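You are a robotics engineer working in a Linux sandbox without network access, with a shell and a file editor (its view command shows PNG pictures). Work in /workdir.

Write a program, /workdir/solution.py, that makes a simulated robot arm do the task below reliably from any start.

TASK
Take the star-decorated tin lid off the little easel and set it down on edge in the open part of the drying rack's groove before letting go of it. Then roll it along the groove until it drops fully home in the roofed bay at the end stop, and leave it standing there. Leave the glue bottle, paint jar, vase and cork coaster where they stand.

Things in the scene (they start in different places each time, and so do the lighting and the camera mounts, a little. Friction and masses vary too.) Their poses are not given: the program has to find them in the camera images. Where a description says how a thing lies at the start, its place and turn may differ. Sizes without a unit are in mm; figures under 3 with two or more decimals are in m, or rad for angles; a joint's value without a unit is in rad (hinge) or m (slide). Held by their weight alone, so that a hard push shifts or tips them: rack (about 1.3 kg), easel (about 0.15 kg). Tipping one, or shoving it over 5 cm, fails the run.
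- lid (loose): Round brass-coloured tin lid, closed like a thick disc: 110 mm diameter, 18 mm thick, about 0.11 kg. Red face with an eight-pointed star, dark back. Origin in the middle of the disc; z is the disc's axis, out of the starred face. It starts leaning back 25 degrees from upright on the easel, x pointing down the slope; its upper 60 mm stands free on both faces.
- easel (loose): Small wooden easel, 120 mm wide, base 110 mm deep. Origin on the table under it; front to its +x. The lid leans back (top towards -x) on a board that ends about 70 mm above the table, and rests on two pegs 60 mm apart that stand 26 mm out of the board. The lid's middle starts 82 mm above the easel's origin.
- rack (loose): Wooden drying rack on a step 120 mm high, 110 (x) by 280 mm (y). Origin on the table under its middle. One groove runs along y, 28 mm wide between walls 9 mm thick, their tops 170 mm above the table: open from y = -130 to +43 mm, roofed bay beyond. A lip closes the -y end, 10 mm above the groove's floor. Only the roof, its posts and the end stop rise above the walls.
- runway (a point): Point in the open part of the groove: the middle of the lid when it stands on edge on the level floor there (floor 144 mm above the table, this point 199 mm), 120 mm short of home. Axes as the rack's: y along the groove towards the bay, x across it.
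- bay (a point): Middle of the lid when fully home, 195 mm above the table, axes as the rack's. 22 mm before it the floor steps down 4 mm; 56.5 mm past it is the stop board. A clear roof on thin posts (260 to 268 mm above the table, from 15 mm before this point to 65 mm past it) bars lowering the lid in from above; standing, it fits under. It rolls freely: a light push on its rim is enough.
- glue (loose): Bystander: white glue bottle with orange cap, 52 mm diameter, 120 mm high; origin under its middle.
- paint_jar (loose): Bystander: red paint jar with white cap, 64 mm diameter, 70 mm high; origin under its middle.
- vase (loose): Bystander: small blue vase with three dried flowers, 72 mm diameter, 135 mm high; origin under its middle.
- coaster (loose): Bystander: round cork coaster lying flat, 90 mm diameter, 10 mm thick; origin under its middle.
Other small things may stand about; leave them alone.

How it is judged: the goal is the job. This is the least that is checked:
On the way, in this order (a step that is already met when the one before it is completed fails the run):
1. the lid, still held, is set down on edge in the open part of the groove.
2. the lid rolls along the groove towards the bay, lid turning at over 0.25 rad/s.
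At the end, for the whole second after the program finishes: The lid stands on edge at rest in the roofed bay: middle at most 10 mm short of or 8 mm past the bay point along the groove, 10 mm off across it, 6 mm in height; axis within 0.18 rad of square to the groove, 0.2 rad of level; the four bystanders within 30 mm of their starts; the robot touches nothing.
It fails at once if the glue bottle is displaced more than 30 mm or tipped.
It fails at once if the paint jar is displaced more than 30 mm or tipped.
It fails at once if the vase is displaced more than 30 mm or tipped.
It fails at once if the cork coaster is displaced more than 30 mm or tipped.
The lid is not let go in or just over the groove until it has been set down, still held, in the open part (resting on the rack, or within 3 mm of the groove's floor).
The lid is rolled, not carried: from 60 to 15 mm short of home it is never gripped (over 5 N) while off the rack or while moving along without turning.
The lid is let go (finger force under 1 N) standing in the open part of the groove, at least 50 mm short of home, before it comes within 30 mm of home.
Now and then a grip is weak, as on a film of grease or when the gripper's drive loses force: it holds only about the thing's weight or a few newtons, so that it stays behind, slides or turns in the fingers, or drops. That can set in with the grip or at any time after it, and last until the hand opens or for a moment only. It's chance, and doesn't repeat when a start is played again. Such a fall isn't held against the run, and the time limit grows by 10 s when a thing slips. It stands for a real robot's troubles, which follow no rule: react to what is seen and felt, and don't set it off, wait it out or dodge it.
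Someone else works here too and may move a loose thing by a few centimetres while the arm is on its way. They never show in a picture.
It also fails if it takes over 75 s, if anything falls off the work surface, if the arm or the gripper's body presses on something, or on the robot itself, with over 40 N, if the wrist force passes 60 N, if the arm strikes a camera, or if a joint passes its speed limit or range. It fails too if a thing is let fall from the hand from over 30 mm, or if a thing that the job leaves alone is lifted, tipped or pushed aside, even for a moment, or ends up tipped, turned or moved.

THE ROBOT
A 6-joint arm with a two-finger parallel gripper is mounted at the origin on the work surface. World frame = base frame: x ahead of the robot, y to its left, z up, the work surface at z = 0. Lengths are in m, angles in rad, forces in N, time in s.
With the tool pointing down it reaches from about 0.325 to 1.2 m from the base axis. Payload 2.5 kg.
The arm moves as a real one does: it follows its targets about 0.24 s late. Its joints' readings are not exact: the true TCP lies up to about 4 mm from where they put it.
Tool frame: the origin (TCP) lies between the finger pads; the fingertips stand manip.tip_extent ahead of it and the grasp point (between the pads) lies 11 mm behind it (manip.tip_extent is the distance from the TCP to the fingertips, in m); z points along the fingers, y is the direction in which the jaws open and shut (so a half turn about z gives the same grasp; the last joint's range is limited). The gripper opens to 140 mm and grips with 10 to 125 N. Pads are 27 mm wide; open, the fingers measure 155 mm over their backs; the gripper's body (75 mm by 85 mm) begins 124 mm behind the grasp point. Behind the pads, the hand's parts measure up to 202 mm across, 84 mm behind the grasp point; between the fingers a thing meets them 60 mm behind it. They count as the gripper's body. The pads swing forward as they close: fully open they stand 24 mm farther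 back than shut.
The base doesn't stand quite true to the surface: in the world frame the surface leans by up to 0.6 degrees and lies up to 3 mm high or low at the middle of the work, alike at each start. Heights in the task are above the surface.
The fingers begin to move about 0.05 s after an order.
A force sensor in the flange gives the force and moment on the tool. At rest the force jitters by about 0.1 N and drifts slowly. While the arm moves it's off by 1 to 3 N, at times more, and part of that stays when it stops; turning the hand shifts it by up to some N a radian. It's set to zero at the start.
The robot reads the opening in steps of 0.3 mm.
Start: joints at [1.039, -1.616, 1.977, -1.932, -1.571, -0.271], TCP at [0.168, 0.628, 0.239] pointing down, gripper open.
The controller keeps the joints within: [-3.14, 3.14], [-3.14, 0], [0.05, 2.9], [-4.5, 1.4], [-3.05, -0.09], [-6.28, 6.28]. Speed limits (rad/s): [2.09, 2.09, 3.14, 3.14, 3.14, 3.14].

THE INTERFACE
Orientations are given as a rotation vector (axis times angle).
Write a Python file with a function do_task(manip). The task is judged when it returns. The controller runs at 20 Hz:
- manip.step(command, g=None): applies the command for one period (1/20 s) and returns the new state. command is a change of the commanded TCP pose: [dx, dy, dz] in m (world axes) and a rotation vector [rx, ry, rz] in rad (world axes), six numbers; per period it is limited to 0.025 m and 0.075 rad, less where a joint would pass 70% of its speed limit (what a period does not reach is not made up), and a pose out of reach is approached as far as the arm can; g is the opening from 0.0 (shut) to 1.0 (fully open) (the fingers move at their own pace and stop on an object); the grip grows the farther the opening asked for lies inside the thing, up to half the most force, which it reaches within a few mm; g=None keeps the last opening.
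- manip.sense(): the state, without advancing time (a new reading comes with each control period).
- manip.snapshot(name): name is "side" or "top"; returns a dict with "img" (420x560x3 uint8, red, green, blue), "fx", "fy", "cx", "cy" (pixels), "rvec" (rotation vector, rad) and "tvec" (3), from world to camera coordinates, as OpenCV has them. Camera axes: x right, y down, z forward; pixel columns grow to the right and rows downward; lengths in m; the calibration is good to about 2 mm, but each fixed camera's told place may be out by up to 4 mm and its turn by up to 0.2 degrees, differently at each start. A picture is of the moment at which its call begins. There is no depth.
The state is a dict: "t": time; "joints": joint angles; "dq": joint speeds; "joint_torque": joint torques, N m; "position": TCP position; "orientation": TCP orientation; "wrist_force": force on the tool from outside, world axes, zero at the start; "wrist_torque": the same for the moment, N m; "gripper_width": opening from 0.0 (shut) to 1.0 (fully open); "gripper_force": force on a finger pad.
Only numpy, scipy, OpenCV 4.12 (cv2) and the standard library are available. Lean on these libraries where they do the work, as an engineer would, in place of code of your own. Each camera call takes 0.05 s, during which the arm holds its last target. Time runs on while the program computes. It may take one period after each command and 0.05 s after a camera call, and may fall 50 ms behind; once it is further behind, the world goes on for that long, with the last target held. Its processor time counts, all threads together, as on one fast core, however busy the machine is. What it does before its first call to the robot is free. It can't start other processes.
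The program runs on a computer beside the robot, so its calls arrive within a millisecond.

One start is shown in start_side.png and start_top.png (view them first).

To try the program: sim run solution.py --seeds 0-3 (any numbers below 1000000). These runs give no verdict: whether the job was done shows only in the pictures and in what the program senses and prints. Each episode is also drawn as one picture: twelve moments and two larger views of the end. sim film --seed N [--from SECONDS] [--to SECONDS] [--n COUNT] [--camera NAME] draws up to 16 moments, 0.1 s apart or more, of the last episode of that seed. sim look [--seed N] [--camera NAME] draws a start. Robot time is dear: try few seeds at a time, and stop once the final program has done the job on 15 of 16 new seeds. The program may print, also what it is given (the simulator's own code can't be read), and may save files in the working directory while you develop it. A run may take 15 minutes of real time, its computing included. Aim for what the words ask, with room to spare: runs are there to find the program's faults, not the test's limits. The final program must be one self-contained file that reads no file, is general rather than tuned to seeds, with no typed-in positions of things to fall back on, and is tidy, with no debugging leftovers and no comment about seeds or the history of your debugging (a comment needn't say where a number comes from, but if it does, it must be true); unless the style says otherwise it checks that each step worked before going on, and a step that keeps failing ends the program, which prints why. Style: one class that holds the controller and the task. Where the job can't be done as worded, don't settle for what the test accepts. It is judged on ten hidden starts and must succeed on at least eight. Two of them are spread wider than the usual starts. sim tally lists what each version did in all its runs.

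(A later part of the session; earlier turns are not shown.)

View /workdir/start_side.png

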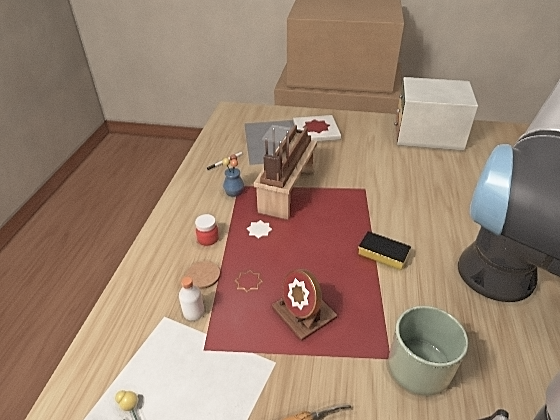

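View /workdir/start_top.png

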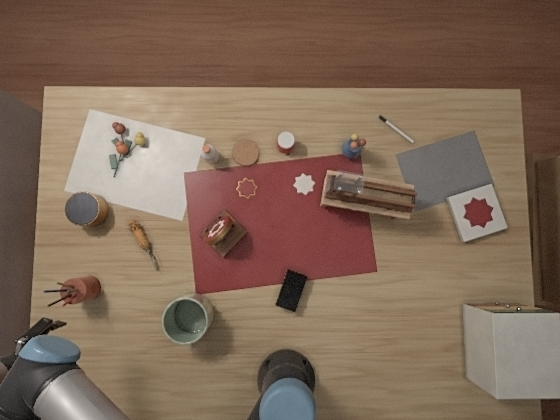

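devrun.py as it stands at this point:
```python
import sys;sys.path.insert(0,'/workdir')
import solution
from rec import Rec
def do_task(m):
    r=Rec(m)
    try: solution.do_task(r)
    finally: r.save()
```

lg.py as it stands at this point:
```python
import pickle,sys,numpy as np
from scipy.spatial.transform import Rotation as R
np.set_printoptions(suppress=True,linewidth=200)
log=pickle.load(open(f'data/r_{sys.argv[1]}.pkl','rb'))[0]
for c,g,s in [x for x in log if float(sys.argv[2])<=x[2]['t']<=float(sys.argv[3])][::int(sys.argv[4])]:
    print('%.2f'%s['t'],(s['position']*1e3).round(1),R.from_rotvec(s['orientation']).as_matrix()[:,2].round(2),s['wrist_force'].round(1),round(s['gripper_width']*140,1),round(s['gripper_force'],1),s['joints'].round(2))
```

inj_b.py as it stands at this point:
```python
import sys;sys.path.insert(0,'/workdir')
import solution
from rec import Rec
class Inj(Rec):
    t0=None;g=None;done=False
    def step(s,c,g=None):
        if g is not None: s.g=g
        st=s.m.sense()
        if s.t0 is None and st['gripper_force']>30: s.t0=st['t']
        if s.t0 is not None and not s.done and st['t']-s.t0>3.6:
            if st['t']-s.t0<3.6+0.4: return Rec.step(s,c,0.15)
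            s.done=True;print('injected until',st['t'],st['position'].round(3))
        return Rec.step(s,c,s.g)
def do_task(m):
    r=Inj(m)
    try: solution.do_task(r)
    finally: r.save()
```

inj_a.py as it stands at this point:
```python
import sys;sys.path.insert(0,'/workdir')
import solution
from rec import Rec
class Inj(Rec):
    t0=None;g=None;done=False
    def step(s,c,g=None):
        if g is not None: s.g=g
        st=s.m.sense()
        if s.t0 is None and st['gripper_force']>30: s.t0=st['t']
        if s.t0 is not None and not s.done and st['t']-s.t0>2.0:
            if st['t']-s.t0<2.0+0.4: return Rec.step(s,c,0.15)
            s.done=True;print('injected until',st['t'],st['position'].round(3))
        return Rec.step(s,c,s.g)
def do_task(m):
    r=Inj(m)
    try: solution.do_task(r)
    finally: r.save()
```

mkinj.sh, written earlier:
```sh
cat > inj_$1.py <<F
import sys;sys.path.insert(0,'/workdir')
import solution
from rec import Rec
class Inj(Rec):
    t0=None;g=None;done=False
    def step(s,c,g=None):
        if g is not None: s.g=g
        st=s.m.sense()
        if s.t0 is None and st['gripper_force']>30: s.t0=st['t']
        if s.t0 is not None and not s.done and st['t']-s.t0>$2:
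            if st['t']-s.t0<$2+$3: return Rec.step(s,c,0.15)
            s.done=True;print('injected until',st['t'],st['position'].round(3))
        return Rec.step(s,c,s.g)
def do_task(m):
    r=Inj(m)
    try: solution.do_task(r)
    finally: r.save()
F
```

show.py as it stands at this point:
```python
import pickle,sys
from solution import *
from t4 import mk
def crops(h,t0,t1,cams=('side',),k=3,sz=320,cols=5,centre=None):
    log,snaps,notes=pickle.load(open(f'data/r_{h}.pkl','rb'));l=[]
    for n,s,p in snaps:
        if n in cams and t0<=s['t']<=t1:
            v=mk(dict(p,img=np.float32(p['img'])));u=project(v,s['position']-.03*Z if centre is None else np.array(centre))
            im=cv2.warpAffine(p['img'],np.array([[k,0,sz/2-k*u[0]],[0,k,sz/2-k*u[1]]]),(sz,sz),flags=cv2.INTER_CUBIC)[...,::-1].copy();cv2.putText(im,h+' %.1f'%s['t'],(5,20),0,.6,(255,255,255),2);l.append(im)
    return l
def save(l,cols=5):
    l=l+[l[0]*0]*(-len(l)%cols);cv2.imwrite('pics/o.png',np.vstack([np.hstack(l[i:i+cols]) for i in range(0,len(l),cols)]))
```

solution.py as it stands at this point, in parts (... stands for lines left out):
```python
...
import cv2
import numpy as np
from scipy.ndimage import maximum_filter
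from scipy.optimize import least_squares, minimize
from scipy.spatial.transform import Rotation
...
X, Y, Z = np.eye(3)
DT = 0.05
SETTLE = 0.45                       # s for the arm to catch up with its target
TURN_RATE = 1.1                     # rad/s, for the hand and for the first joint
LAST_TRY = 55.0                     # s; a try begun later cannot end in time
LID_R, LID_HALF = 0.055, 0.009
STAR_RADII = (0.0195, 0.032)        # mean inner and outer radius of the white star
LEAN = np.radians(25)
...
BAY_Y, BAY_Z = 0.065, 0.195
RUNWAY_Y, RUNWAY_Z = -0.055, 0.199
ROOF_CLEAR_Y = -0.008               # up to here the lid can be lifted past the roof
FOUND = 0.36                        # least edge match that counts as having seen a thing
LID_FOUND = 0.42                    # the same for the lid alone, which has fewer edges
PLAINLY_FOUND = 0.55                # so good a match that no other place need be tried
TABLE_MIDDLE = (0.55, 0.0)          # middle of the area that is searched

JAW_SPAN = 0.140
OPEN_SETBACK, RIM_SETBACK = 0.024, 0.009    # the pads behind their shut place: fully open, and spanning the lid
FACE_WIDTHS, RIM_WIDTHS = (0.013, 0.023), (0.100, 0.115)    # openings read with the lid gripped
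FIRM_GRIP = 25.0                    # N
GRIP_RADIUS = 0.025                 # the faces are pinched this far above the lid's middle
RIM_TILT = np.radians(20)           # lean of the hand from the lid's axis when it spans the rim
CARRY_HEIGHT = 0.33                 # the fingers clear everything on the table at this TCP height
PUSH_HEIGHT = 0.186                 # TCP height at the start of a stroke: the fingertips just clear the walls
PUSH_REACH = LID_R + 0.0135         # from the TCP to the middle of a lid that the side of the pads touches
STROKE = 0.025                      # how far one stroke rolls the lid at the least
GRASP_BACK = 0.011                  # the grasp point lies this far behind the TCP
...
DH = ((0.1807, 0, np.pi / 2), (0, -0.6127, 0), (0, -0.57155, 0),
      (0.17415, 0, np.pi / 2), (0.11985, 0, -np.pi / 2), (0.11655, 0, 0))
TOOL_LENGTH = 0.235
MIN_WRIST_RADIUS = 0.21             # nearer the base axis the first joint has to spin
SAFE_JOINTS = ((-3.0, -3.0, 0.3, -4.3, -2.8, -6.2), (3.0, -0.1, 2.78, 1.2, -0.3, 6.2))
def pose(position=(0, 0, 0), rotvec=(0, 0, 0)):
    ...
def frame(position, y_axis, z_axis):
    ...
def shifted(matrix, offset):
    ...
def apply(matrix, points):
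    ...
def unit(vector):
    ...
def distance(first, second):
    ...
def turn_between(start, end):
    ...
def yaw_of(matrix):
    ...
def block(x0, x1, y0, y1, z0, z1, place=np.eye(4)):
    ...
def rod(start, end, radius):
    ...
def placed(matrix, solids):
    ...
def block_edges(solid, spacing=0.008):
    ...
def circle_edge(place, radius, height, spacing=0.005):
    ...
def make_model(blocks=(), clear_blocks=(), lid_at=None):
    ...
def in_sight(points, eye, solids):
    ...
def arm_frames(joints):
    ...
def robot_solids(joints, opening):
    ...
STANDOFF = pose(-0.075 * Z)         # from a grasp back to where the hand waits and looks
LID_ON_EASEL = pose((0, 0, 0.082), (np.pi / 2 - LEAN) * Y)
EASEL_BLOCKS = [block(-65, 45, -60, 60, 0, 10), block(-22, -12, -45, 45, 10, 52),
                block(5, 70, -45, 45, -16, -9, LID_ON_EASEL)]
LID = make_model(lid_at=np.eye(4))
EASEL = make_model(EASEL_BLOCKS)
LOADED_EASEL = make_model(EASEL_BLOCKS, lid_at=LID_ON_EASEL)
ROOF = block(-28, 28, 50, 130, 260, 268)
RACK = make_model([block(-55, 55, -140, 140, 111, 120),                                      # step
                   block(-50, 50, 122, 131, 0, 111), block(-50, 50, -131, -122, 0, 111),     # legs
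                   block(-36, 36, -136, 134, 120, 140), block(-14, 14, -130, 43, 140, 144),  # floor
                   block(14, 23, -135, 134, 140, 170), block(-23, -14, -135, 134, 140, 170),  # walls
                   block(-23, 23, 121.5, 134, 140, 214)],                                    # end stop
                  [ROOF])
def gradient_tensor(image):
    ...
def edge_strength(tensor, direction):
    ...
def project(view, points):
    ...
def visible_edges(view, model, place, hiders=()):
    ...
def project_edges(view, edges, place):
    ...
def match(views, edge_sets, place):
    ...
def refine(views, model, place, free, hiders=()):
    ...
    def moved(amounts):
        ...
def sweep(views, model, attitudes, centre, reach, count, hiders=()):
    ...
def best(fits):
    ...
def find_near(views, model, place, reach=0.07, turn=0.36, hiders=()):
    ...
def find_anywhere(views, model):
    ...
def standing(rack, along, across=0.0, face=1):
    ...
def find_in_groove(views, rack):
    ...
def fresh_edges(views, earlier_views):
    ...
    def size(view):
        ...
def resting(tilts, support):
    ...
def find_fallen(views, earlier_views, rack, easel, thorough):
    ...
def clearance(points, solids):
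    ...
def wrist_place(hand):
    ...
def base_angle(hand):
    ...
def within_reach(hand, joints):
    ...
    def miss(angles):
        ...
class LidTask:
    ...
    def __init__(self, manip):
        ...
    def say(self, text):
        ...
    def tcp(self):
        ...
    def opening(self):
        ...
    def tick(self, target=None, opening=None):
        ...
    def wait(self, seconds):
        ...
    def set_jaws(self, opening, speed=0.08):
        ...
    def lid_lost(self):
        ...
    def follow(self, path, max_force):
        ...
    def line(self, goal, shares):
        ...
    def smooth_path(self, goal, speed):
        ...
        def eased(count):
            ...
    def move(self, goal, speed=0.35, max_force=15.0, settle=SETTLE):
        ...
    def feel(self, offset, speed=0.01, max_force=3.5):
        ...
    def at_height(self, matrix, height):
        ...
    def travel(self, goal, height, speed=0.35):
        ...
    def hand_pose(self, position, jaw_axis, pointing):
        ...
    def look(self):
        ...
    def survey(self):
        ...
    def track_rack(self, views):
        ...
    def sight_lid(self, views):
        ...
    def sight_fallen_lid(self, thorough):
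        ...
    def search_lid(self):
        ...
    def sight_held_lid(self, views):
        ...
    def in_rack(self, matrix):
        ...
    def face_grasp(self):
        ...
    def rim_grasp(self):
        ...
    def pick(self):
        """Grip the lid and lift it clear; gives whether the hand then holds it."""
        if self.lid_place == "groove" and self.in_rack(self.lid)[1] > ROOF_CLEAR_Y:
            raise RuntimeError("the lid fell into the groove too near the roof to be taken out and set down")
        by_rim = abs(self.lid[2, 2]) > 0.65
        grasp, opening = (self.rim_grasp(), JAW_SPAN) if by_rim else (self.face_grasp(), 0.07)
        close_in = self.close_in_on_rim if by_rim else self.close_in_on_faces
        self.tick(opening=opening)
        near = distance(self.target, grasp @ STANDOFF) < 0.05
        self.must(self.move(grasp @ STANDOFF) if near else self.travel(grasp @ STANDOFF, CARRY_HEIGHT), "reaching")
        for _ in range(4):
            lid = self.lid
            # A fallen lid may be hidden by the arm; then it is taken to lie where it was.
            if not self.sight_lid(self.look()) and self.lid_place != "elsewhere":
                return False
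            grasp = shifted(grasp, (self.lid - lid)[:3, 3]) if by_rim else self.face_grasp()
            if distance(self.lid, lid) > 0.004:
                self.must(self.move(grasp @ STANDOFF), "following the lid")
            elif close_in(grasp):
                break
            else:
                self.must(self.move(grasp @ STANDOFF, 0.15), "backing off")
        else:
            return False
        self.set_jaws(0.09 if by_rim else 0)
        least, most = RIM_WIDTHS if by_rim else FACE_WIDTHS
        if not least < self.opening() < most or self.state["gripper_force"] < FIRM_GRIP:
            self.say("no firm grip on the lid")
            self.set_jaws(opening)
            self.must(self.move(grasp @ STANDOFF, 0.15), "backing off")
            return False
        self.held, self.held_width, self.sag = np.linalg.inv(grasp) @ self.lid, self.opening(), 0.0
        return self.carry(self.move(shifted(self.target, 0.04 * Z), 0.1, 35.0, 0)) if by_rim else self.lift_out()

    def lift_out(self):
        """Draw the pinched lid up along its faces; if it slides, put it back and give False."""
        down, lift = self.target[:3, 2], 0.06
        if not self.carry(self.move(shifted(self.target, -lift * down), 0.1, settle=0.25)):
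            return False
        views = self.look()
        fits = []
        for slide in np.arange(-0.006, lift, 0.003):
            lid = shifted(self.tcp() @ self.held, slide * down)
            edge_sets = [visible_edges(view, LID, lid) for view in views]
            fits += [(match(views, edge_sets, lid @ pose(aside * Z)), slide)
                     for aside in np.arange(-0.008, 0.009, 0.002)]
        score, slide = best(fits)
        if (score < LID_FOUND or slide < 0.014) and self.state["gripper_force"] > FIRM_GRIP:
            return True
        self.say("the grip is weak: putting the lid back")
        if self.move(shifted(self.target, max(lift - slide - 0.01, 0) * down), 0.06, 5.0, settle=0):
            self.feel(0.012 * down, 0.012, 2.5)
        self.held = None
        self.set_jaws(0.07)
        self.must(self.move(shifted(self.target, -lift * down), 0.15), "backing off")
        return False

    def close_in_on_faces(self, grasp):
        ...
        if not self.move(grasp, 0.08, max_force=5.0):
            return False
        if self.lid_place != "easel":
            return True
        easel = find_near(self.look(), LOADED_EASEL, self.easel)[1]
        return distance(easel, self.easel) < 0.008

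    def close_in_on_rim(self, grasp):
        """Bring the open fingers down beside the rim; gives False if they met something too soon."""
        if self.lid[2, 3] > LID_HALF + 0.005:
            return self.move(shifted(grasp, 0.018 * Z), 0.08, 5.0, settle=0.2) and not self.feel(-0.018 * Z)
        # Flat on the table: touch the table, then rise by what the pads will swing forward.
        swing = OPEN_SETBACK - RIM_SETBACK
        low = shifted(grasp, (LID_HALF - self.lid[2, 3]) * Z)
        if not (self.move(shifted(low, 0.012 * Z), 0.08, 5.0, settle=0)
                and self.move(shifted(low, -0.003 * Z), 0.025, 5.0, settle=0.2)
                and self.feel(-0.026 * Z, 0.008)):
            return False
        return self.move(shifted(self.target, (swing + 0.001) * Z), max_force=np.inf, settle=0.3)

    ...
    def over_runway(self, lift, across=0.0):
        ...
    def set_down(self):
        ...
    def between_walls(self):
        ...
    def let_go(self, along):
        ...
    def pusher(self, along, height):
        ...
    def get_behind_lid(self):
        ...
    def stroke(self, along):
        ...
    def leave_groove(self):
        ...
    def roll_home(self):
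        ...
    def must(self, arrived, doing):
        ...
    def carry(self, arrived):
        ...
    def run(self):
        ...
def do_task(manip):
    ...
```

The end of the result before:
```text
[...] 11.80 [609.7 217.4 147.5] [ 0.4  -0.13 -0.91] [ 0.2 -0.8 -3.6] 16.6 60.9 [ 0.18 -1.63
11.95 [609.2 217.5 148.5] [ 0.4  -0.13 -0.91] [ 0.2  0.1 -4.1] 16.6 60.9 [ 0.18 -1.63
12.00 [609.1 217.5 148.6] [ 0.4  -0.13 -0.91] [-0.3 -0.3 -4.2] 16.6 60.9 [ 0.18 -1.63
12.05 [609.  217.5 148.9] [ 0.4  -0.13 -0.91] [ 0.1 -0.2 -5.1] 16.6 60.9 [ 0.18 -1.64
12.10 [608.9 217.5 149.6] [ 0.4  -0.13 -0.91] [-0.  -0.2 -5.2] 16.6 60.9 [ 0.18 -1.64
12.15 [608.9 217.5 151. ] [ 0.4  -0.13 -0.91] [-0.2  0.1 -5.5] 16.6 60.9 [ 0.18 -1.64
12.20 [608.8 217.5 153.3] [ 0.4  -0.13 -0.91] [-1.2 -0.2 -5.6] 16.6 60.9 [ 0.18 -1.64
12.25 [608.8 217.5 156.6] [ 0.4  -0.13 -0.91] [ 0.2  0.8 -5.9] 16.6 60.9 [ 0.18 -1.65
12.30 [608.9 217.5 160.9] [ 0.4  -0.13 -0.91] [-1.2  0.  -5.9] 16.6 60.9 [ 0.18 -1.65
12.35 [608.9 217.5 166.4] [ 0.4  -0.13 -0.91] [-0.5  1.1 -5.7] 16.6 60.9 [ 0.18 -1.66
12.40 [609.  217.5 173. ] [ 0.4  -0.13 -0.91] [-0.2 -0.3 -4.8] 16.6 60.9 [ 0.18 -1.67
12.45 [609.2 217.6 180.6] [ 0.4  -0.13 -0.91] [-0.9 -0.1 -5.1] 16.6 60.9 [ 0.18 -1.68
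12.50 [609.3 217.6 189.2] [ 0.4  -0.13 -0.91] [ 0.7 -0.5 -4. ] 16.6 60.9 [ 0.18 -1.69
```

```bash
cd /workdir; python3 - <<'E'
s=open('body.py').read()
def rep(a,b):
    global s
    assert s.count(a)==1,a
    s=s.replace(a,b)
rep('''        self.set_jaws(0.09 if by_rim else 0)
''','''        if not by_rim:
            self.centre_on_faces()
        self.set_jaws(0.09 if by_rim else 0)
''')
rep('''    def close_in_on_rim(''','''    def centre_on_faces(self):
        """Close most of the way; if one finger meets the lid first, move the hand over by the gap at the other."""
        jaw_axis, resting_force = self.target[:3, 1], self.state["wrist_force"]
        for opening in np.arange(self.opening(), 2 * LID_HALF, -0.003):
            self.tick(opening=opening)
            push = (self.state["wrist_force"] - resting_force) @ jaw_axis
            if abs(push) > 1.2 and self.opening() > FACE_WIDTHS[1]:
                gap = min(self.opening() / 2 - LID_HALF, 0.012)
                self.tick(opening=self.opening())
                self.move(shifted(self.target, np.sign(push) * gap * jaw_axis), settle=0.3)
                return

    def close_in_on_rim(''')
rep('''self.move(shifted(self.target, -lift * down), 0.1, settle=0.25)''','''self.move(shifted(self.target, -lift * down), 0.1, LIFT_FORCE, 0.25)''')
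rep("0.1, 35.0, 0)) if by_rim else self.lift_out()","0.1, LIFT_FORCE, 0)) if by_rim else self.lift_out()")
rep("        return self.carry(self.move(shifted(self.target, 0.04 * Z), 0.1, LIFT_FORCE, 0)) if by_rim else self.lift_out()\n","        if by_rim:\n            return self.carry(self.move(shifted(self.target, 0.04 * Z), 0.1, LIFT_FORCE, settle=0))\n        return self.lift_out()\n")
open('body.py','w').write(s)
h=open('head.py').read()
h=h.replace("GRIP_RADIUS =","LIFT_FORCE = 35.0                   # N; gripping presses the lid on its support, and lifting undoes that\nGRIP_RADIUS =")
open('head.py','w').write(h)
E
cat head.py body.py > solution.py; awk 'length>120{print FILENAME": "FNR}' solution.py; sim run devrun.py --seeds 213 | tee out.txt; h=$(grep -m1 'log ' out.txt | awk '{print $2}'); python3 lg.py $h 9.8 12.3 2 | cut -c1-80
```

```text
seed 213: ran (41.11 s, 4.31 s of it while the program computed)
  peaks (forces smoothed over 0.04 s; joint_speed as a share of its limit): {'wrist_N': 16.53, 'joint_speed': 0.25}
  printed:
     23.9 s  lid set down 121 mm short of home
     39.5 s  lid felt against the end stop, -5 mm from the bay as seen
     39.5 s  done: the lid stands in the bay
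    log 754ce
seed 213 drawn, picture: /workdir/pics/film_54_213.png
1 run
9.80 [633.3 210.4  94.7] [ 0.4  -0.13 -0.91] [-0.6  0.2 -1.9] 64.1 0.0 [ 0.16 -1
9.90 [633.3 210.4  94.7] [ 0.4  -0.13 -0.91] [-0.5  0.1 -2.2] 58.1 0.0 [ 0.16 -1
10.00 [633.3 210.5  94.7] [ 0.4  -0.13 -0.91] [-0.5  0.1 -2.1] 52.1 0.0 [ 0.16 -
10.10 [633.3 210.5  94.7] [ 0.4  -0.13 -0.91] [-0.6  0.  -2.2] 46.1 0.0 [ 0.16 -
10.20 [633.3 210.4  94.7] [ 0.4  -0.13 -0.91] [-0.4  0.1 -2. ] 40.2 0.0 [ 0.16 -
10.30 [633.3 210.4  94.8] [ 0.4  -0.13 -0.91] [ 0.1 -0.5 -0.6] 34.2 0.6 [ 0.16 -
10.40 [633.5 210.5  94.9] [ 0.4  -0.13 -0.91] [ 0.3  0.3 -2.6] 34.2 0.0 [ 0.16 -
10.50 [633.6 210.3  94.8] [ 0.4  -0.13 -0.91] [-0.   0.4 -2.3] 34.2 0.0 [ 0.16 -
10.60 [635.4 209.8  95.7] [ 0.4  -0.13 -0.91] [ 0.1  0.6 -3.1] 34.2 0.0 [ 0.16 -
10.70 [637.7 209.1  96.9] [ 0.4  -0.13 -0.91] [-0.7  1.  -2.9] 34.2 0.0 [ 0.16 -
10.80 [639.1 208.6  97.5] [ 0.4  -0.13 -0.91] [-1.3  0.6 -3. ] 34.2 0.0 [ 0.15 -
10.90 [639.7 208.4  97.8] [ 0.4  -0.13 -0.91] [-0.8  0.2 -2.4] 34.2 0.0 [ 0.15 -
11.00 [640.  208.3  98. ] [ 0.4  -0.13 -0.91] [-0.9  0.4 -2.7] 30.5 0.0 [ 0.15 -
11.10 [640.1 208.3  98. ] [ 0.4  -0.13 -0.91] [-1.4  0.2 -2.6] 22.9 0.0 [ 0.15 -
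11.20 [640.3 208.2  98.2] [ 0.4  -0.13 -0.91] [-2.4 -0.2 -0.7] 16.9 45.6 [ 0.15 
11.30 [640.3 208.3  98.3] [ 0.4  -0.13 -0.91] [-2.3 -0.1 -0.3] 16.6 61.5 [ 0.15 
11.40 [640.3 208.2  98.3] [ 0.4  -0.13 -0.91] [-2.3 -0.  -0.3] 16.6 61.5 [ 0.15 
11.50 [640.3 208.2  98.3] [ 0.4  -0.13 -0.91] [-2.5  0.2 -0.3] 16.6 61.5 [ 0.15 
11.60 [640.3 208.3  98.3] [ 0.4  -0.13 -0.91] [-2.3  0.3 -0.4] 16.6 61.5 [ 0.15 
11.70 [640.3 208.3  98.4] [ 0.4  -0.13 -0.91] [-0.5 -0.3 -3.7] 16.6 61.2 [ 0.15 
11.80 [639.6 208.4  99.2] [ 0.4  -0.13 -0.91] [ 0.3 -0.8 -3.9] 16.6 61.1 [ 0.15 
11.90 [638.3 208.8 101.9] [ 0.4  -0.13 -0.91] [ 0.4  0.2 -4.3] 16.6 61.1 [ 0.15 
12.00 [636.2 209.4 106.7] [ 0.4  -0.13 -0.91] [-0.4 -0.2 -4.1] 16.6 61.1 [ 0.16 
12.10 [633.3 210.4 113.2] [ 0.4  -0.13 -0.91] [-0.2 -0.1 -4.7] 16.6 61.1 [ 0.16 
12.20 [630.  211.5 120.9] [ 0.4  -0.13 -0.91] [-1.4 -0.2 -5. ] 16.6 61.1 [ 0.16 
12.30 [626.4 212.6 129.1] [ 0.4  -0.13 -0.91] [-1. -0. -5.] 16.6 61.1 [ 0.17 -1.
```

```bash
cd /workdir; sh mkinj.sh e 10.0 1.2; sim run inj_b.py --seeds 13; sim run inj_e.py --seeds 17
```

```text
seed 13: ran (29.77 s, 12.52 s of it while the program computed)
  peaks (forces smoothed over 0.04 s; joint_speed as a share of its limit): {'wrist_N': 4.69, 'joint_speed': 0.36}
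  printed:
    injected until 14.2417 [0.548 0.223 0.363]
     14.4 s  the lid is not in hand: looking for it
     18.8 s  giving up: the lid is nowhere to be seen at rest
    log 0cac7
seed 13 drawn, picture: /workdir/pics/film_55_13.png
1 run
seed 17: ran (40.84 s, 4.19 s of it while the program computed)
  peaks (forces smoothed over 0.04 s; joint_speed as a share of its limit): {'wrist_N': 19.37, 'joint_speed': 0.52}
  printed:
    injected until 23.2417 [0.475 0.161 0.221]
     23.8 s  lid set down 120 mm short of home
     39.3 s  lid felt against the end stop, -2 mm from the bay as seen
     39.3 s  done: the lid stands in the bay
    log 7367e
seed 17 drawn, picture: /workdir/pics/film_56_17.png
1 run
```

View /workdir/pics/film_55_13.png

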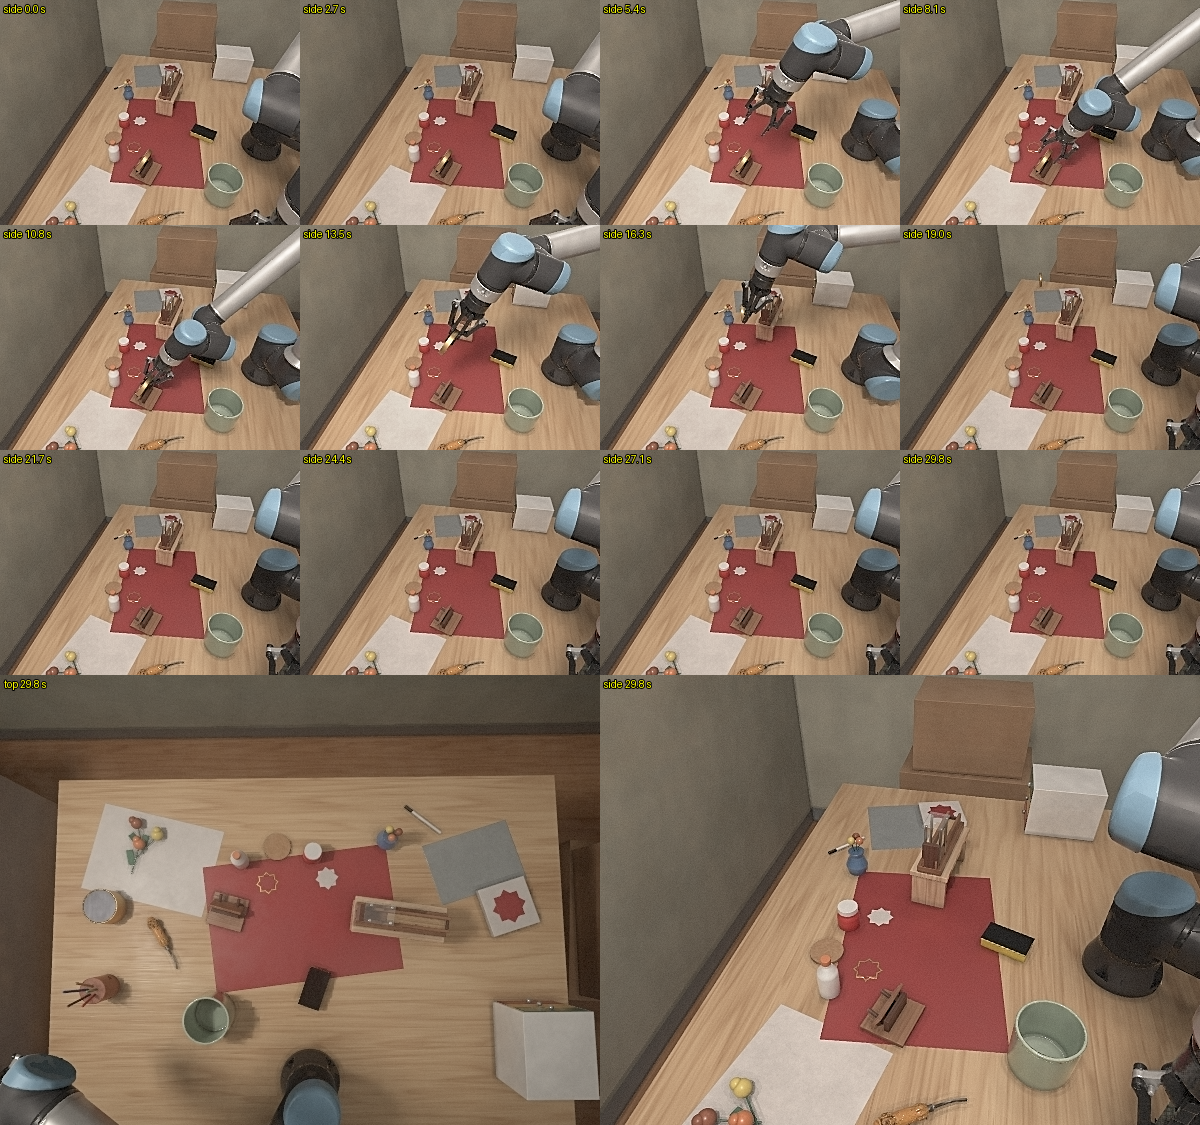

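```bash
cd /workdir; sim run inj_a.py --seeds 12 | grep -v drawn; sim run solution.py --seeds 300-307 | grep -v drawn
```

```text
seed 12: ran (67.82 s, 5.57 s of it while the program computed)
  peaks (forces smoothed over 0.04 s; joint_speed as a share of its limit): {'wrist_N': 16.96, 'joint_speed': 0.42}
  printed:
    injected until 12.6167 [0.518 0.295 0.22 ]
     12.8 s  the lid is not in hand: looking for it
     40.4 s  the lid is not on the groove's floor: lifting it again
     48.7 s  lid set down 121 mm short of home
     66.2 s  lid felt against the end stop, -4 mm from the bay as seen
     66.2 s  done: the lid stands in the bay
    log e4a15
1 run
seed 300: ran (41.83 s, 4.28 s of it while the program computed)
  peaks (forces smoothed over 0.04 s; joint_speed as a share of its limit): {'wrist_N': 12.9, 'joint_speed': 0.37}
  printed:
     24.6 s  lid set down 120 mm short of home
     40.2 s  lid felt against the end stop, -2 mm from the bay as seen
     40.2 s  done: the lid stands in the bay
seed 301: ran (49.58 s, 5.68 s of it while the program computed)
  peaks (forces smoothed over 0.04 s; joint_speed as a share of its limit): {'wrist_N': 17.13, 'joint_speed': 0.3}; upsets: ['rack was moved 23 mm at 21.1 s']
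  printed:
     22.3 s  the rack has moved 24 mm
     22.3 s  the lid is not on the groove's floor: lifting it again
     31.9 s  lid set down 121 mm short of home
     48.0 s  lid felt against the end stop, +2 mm from the bay as seen
     48.0 s  done: the lid stands in the bay
seed 302: ran (47.41 s, 5.06 s of it while the program computed)
  peaks (forces smoothed over 0.04 s; joint_speed as a share of its limit): {'wrist_N': 15.58, 'joint_speed': 0.5}; upsets: ['rack was moved 35 mm at 18.7 s']
  printed:
     21.4 s  the rack has moved 38 mm
     21.4 s  the lid is not on the groove's floor: lifting it again
     30.2 s  lid set down 120 mm short of home
     45.8 s  lid felt against the end stop, -2 mm from the bay as seen
     45.8 s  done: the lid stands in the bay
seed 303: ran (40.74 s, 4.29 s of it while the program computed)
  peaks (forces smoothed over 0.04 s; joint_speed as a share of its limit): {'wrist_N': 14.72, 'joint_speed': 0.35}
  printed:
     23.6 s  lid set down 119 mm short of home
     39.2 s  lid felt against the end stop, -4 mm from the bay as seen
     39.2 s  done: the lid stands in the bay
seed 304: ran (41.48 s, 4.08 s of it while the program computed)
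  peaks (forces smoothed over 0.04 s; joint_speed as a share of its limit): {'wrist_N': 15.39, 'joint_speed': 0.37}
  printed:
     24.1 s  lid set down 121 mm short of home
     39.9 s  lid felt against the end stop, -0 mm from the bay as seen
     39.9 s  done: the lid stands in the bay
seed 305: ran (42.13 s, 4.48 s of it while the program computed)
  peaks (forces smoothed over 0.04 s; joint_speed as a share of its limit): {'wrist_N': 14.4, 'joint_speed': 0.32}; upsets: ['rack was moved 32 mm at 18.9 s']
  printed:
     19.5 s  the rack has moved 33 mm
     25.3 s  lid set down 120 mm short of home
     40.5 s  lid felt against the end stop, -4 mm from the bay as seen
     40.5 s  done: the lid stands in the bay
seed 306: ran (42.62 s, 4.42 s of it while the program computed)
  peaks (forces smoothed over 0.04 s; joint_speed as a share of its limit): {'wrist_N': 15.73, 'joint_speed': 0.27}; upsets: ['rack was moved 31 mm at 19.4 s']
  printed:
     20.0 s  the rack has moved 31 mm
     25.8 s  lid set down 120 mm short of home
     41.1 s  lid felt against the end stop, -3 mm from the bay as seen
     41.1 s  done: the lid stands in the bay
seed 307: ran (42.23 s, 3.98 s of it while the program computed)
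  peaks (forces smoothed over 0.04 s; joint_speed as a share of its limit): {'wrist_N': 15.88, 'joint_speed': 0.52}
  printed:
     25.9 s  lid set down 120 mm short of home
     40.7 s  lid felt against the end stop, -6 mm from the bay as seen
     40.7 s  done: the lid stands in the bay
8 run
```

```bash
cd /workdir; sim run solution.py --seeds 308-315 | grep -v drawn; python3 - <<'E'
import cv2,glob,numpy as np
l=[]
for s in range(300,316):
    im=cv2.imread(glob.glob(f'pics/film_*_{s}.png')[0])[675:,600:]
    c=cv2.resize(im[60:400,130:470],(420,420),interpolation=cv2.INTER_CUBIC);cv2.putText(c,str(s),(5,25),0,.8,(255,255,255),2);l.append(c)
cv2.imwrite('pics/o.png',np.vstack([np.hstack(l[i:i+4]) for i in range(0,16,4)]))
E
sim tally solution.py; grep -nE 'DBG|seed|open\(' solution.py; grep -c '^class' solution.py; sed -n 1,58p solution.py
```

View /workdir/pics/o.png

```text
seed 308: ran (49.86 s, 5.31 s of it while the program computed)
  peaks (forces smoothed over 0.04 s; joint_speed as a share of its limit): {'wrist_N': 14.14, 'joint_speed': 0.33}; upsets: ['rack was moved 21 mm at 26.9 s']
  printed:
     12.4 s  no firm grip on the lid
     14.7 s  the lid is not in hand: looking for it
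     27.2 s  the rack has moved 22 mm
     33.0 s  lid set down 121 mm short of home
     48.3 s  lid felt against the end stop, -2 mm from the bay as seen
     48.3 s  done: the lid stands in the bay
seed 309: ran (44.18 s, 4.12 s of it while the program computed)
  peaks (forces smoothed over 0.04 s; joint_speed as a share of its limit): {'wrist_N': 15.79, 'joint_speed': 0.51}
  printed:
     27.1 s  lid set down 117 mm short of home
     42.6 s  lid felt against the end stop, -0 mm from the bay as seen
     42.6 s  done: the lid stands in the bay
seed 310: ran (45.07 s, 4.67 s of it while the program computed)
  peaks (forces smoothed over 0.04 s; joint_speed as a share of its limit): {'wrist_N': 12.92, 'joint_speed': 0.5}
  printed:
     27.6 s  lid set down 121 mm short of home
     43.5 s  lid felt against the end stop, -1 mm from the bay as seen
     43.5 s  done: the lid stands in the bay
seed 311: ran (54.19 s, 5.34 s of it while the program computed)
  peaks (forces smoothed over 0.04 s; joint_speed as a share of its limit): {'wrist_N': 14.89, 'joint_speed': 0.45}
  printed:
     25.8 s  lid set down 121 mm short of home
     37.8 s  the lid was not felt at the end stop: rolling again
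     52.6 s  lid felt against the end stop, -3 mm from the bay as seen
     52.6 s  done: the lid stands in the bay
seed 312: ran (54.36 s, 3.66 s of it while the program computed)
  peaks (forces smoothed over 0.04 s; joint_speed as a share of its limit): {'wrist_N': 15.93, 'joint_speed': 0.5}; upsets: ['rack was moved 31 mm at 34.8 s']
  printed:
     26.2 s  lid set down 120 mm short of home
     36.8 s  the rack has moved 31 mm
     38.4 s  the lid was not felt at the end stop: rolling again
     52.8 s  lid felt against the end stop, +2 mm from the bay as seen
     52.8 s  done: the lid stands in the bay
seed 313: ran (44.78 s, 4.38 s of it while the program computed)
  peaks (forces smoothed over 0.04 s; joint_speed as a share of its limit): {'wrist_N': 17.18, 'joint_speed': 0.5}; upsets: ['rack was moved 16 mm at 20.9 s']
  printed:
     21.4 s  the rack has moved 17 mm
     27.8 s  lid set down 121 mm short of home
     43.2 s  lid felt against the end stop, -4 mm from the bay as seen
     43.2 s  done: the lid stands in the bay
seed 314: ran (42.87 s, 4.27 s of it while the program computed)
  peaks (forces smoothed over 0.04 s; joint_speed as a share of its limit): {'wrist_N': 12.96, 'joint_speed': 0.3}; upsets: ['rack was moved 18 mm at 22.7 s']
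  printed:
     24.6 s  the rack has moved 19 mm
     24.6 s  lid set down 138 mm short of home
     41.3 s  lid felt against the end stop, -3 mm from the bay as seen
     41.3 s  done: the lid stands in the bay
seed 315: ran (44.8 s, 3.65 s of it while the program computed)
  peaks (forces smoothed over 0.04 s; joint_speed as a share of its limit): {'wrist_N': 16.68, 'joint_speed': 0.51}
  printed:
     27.6 s  lid set down 120 mm short of home
     43.2 s  lid felt against the end stop, -0 mm from the bay as seen
     43.2 s  done: the lid stands in the bay
8 run
version 1, capture.py: 8 runs, on seeds 0-7; peak wrist force 0 N, highest fall 0 mm, largest shift of a thing to be left alone 0 mm
version 2, exp1.py: 1 runs, on seeds 2; peak wrist force 13 N, highest fall 0 mm, largest shift of a thing to be left alone 2 mm
version 3, devrun.py: 16 runs, on seeds 0-7,100,102,213,215; peak wrist force 64 N, highest fall 0 mm, largest shift of a thing to be left alone 14 mm
version 4, inj_a.py: 4 runs, on seeds 10-12; peak wrist force 38 N, highest fall 55 mm, largest shift of a thing to be left alone 2 mm
version 5, inj_b.py: 4 runs, on seeds 12-13; peak wrist force 37 N, highest fall 628 mm, largest shift of a thing to be left alone 13 mm
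version 6, inj_c.py: 2 runs, on seeds 14-15; peak wrist force 19 N, highest fall 115 mm, largest shift of a thing to be left alone 217 mm
version 7, inj_d.py: 1 runs, on seeds 16; peak wrist force 12 N, highest fall 1 mm, largest shift of a thing to be left alone 1 mm
version 8, solution.py: 4 runs, on seeds 100-103; peak wrist force 15 N, highest fall 0 mm, largest shift of a thing to be left alone 2 mm
version 9, solution.py: 16 runs, on seeds 200-215; peak wrist force 23 N, highest fall 0 mm, largest shift of a thing to be left alone 7 mm
version 10, inj_e.py: 1 runs, on seeds 17; peak wrist force 19 N, highest fall 10 mm, largest shift of a thing to be left alone 0 mm
version 11, solution.py as it stands: 16 runs, on seeds 300-315; peak wrist force 17 N, highest fall 0 mm, largest shift of a thing to be left alone 4 mm
1
"""Take the tin lid off its easel, stand it in the rack's groove and roll it home.

Things are found by matching their edges, known from simple solid models, to both camera pictures.
Poses are 4x4 matrices; lengths are in m except where a model is written down in mm.
"""
import cv2
import numpy as np
from scipy.ndimage import maximum_filter
from scipy.optimize import least_squares, minimize
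from scipy.spatial.transform import Rotation

cv2.setNumThreads(1)

X, Y, Z = np.eye(3)
DT = 0.05
SETTLE = 0.45                       # s for the arm to catch up with its target
TURN_RATE = 1.1                     # rad/s, for the hand and for the first joint
LAST_TRY = 55.0                     # s; a try begun later cannot end in time

LID_R, LID_HALF = 0.055, 0.009
STAR_RADII = (0.0195, 0.032)        # mean inner and outer radius of the white star
LEAN = np.radians(25)

# Places on the rack, in its own frame.
BAY_Y, BAY_Z = 0.065, 0.195
RUNWAY_Y, RUNWAY_Z = -0.055, 0.199
ROOF_CLEAR_Y = -0.008               # up to here the lid can be lifted past the roof

FOUND = 0.36                        # least edge match that counts as having seen a thing
LID_FOUND = 0.42                    # the same for the lid alone, which has fewer edges
PLAINLY_FOUND = 0.55                # so good a match that no other place need be tried
TABLE_MIDDLE = (0.55, 0.0)          # middle of the area that is searched

JAW_SPAN = 0.140
OPEN_SETBACK, RIM_SETBACK = 0.024, 0.009    # the pads behind their shut place: fully open, and spanning the lid
FACE_WIDTHS, RIM_WIDTHS = (0.013, 0.023), (0.100, 0.115)    # openings read with the lid gripped
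FIRM_GRIP = 25.0                    # N
LIFT_FORCE = 35.0                   # N; gripping presses the lid on its support, and lifting undoes that
GRIP_RADIUS = 0.025                 # the faces are pinched this far above the lid's middle
RIM_TILT = np.radians(20)           # lean of the hand from the lid's axis when it spans the rim
CARRY_HEIGHT = 0.33                 # the fingers clear everything on the table at this TCP height
PUSH_HEIGHT = 0.186                 # TCP height at the start of a stroke: the fingertips just clear the walls
PUSH_REACH = LID_R + 0.0135         # from the TCP to the middle of a lid that the side of the pads touches
STROKE = 0.025                      # how far one stroke rolls the lid at the least
GRASP_BACK = 0.011                  # the grasp point lies this far behind the TCP
# Denavit-Hartenberg rows (d, a, alpha) of the arm, and the distance from its flange to the TCP.
DH = ((0.1807, 0, np.pi / 2), (0, -0.6127, 0), (0, -0.57155, 0),
      (0.17415, 0, np.pi / 2), (0.11985, 0, -np.pi / 2), (0.11655, 0, 0))
TOOL_LENGTH = 0.235
MIN_WRIST_RADIUS = 0.21             # nearer the base axis the first joint has to spin
SAFE_JOINTS = ((-3.0, -3.0, 0.3, -4.3, -2.8, -6.2), (3.0, -0.1, 2.78, 1.2, -0.3, 6.2))


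def pose(position=(0, 0, 0), rotvec=(0, 0, 0)):
    matrix = np.eye(4)
    matrix[:3, :3] = cv2.Rodrigues(np.array(rotvec, float))[0]
    matrix[:3, 3] = position
    return matrix
```

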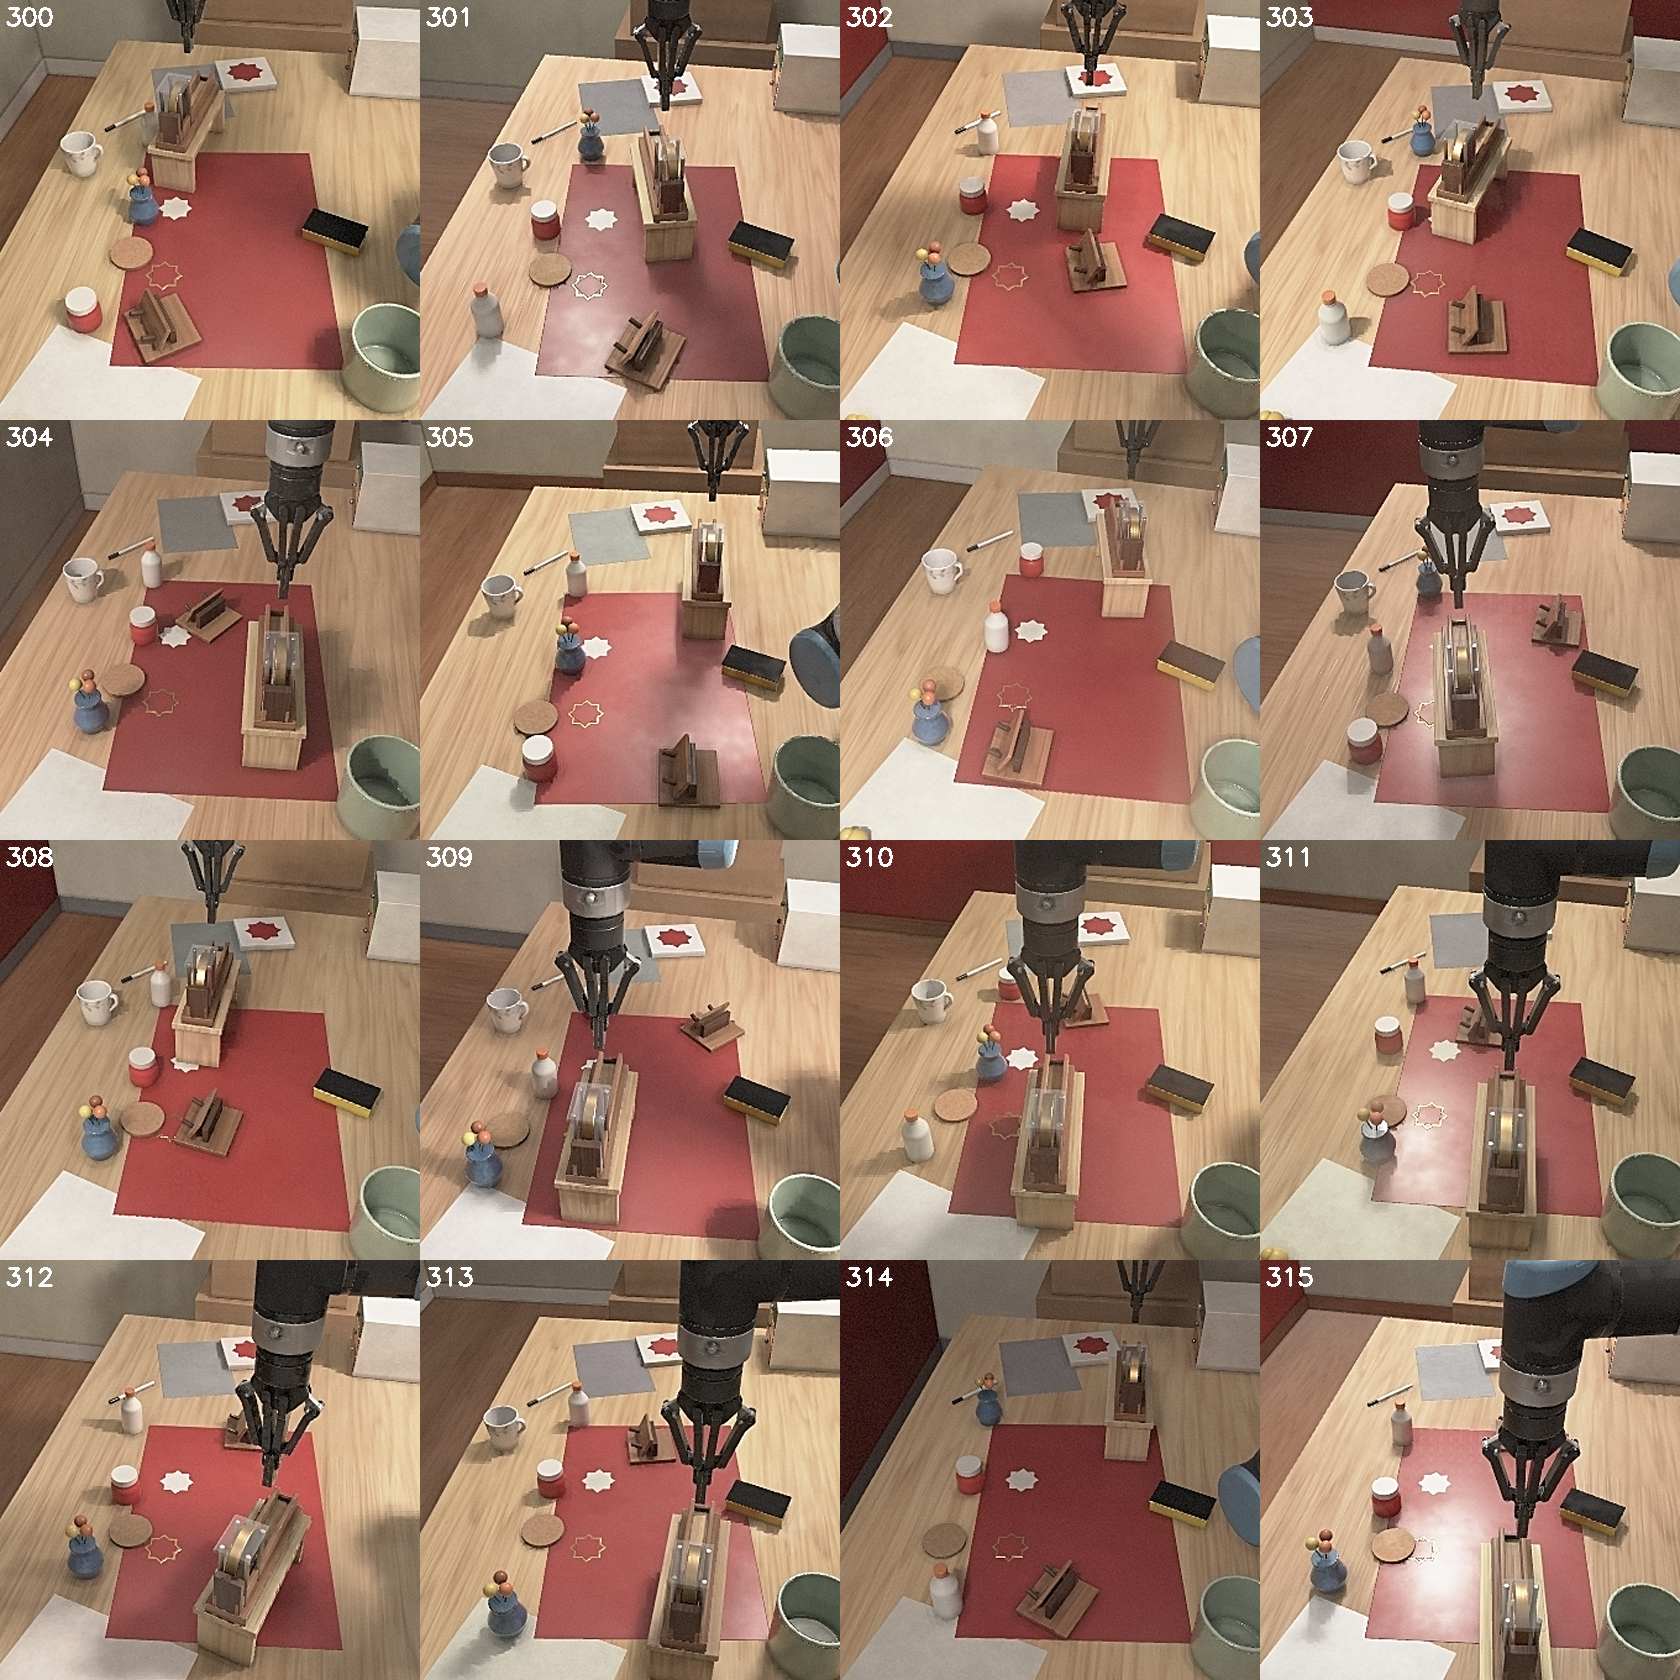

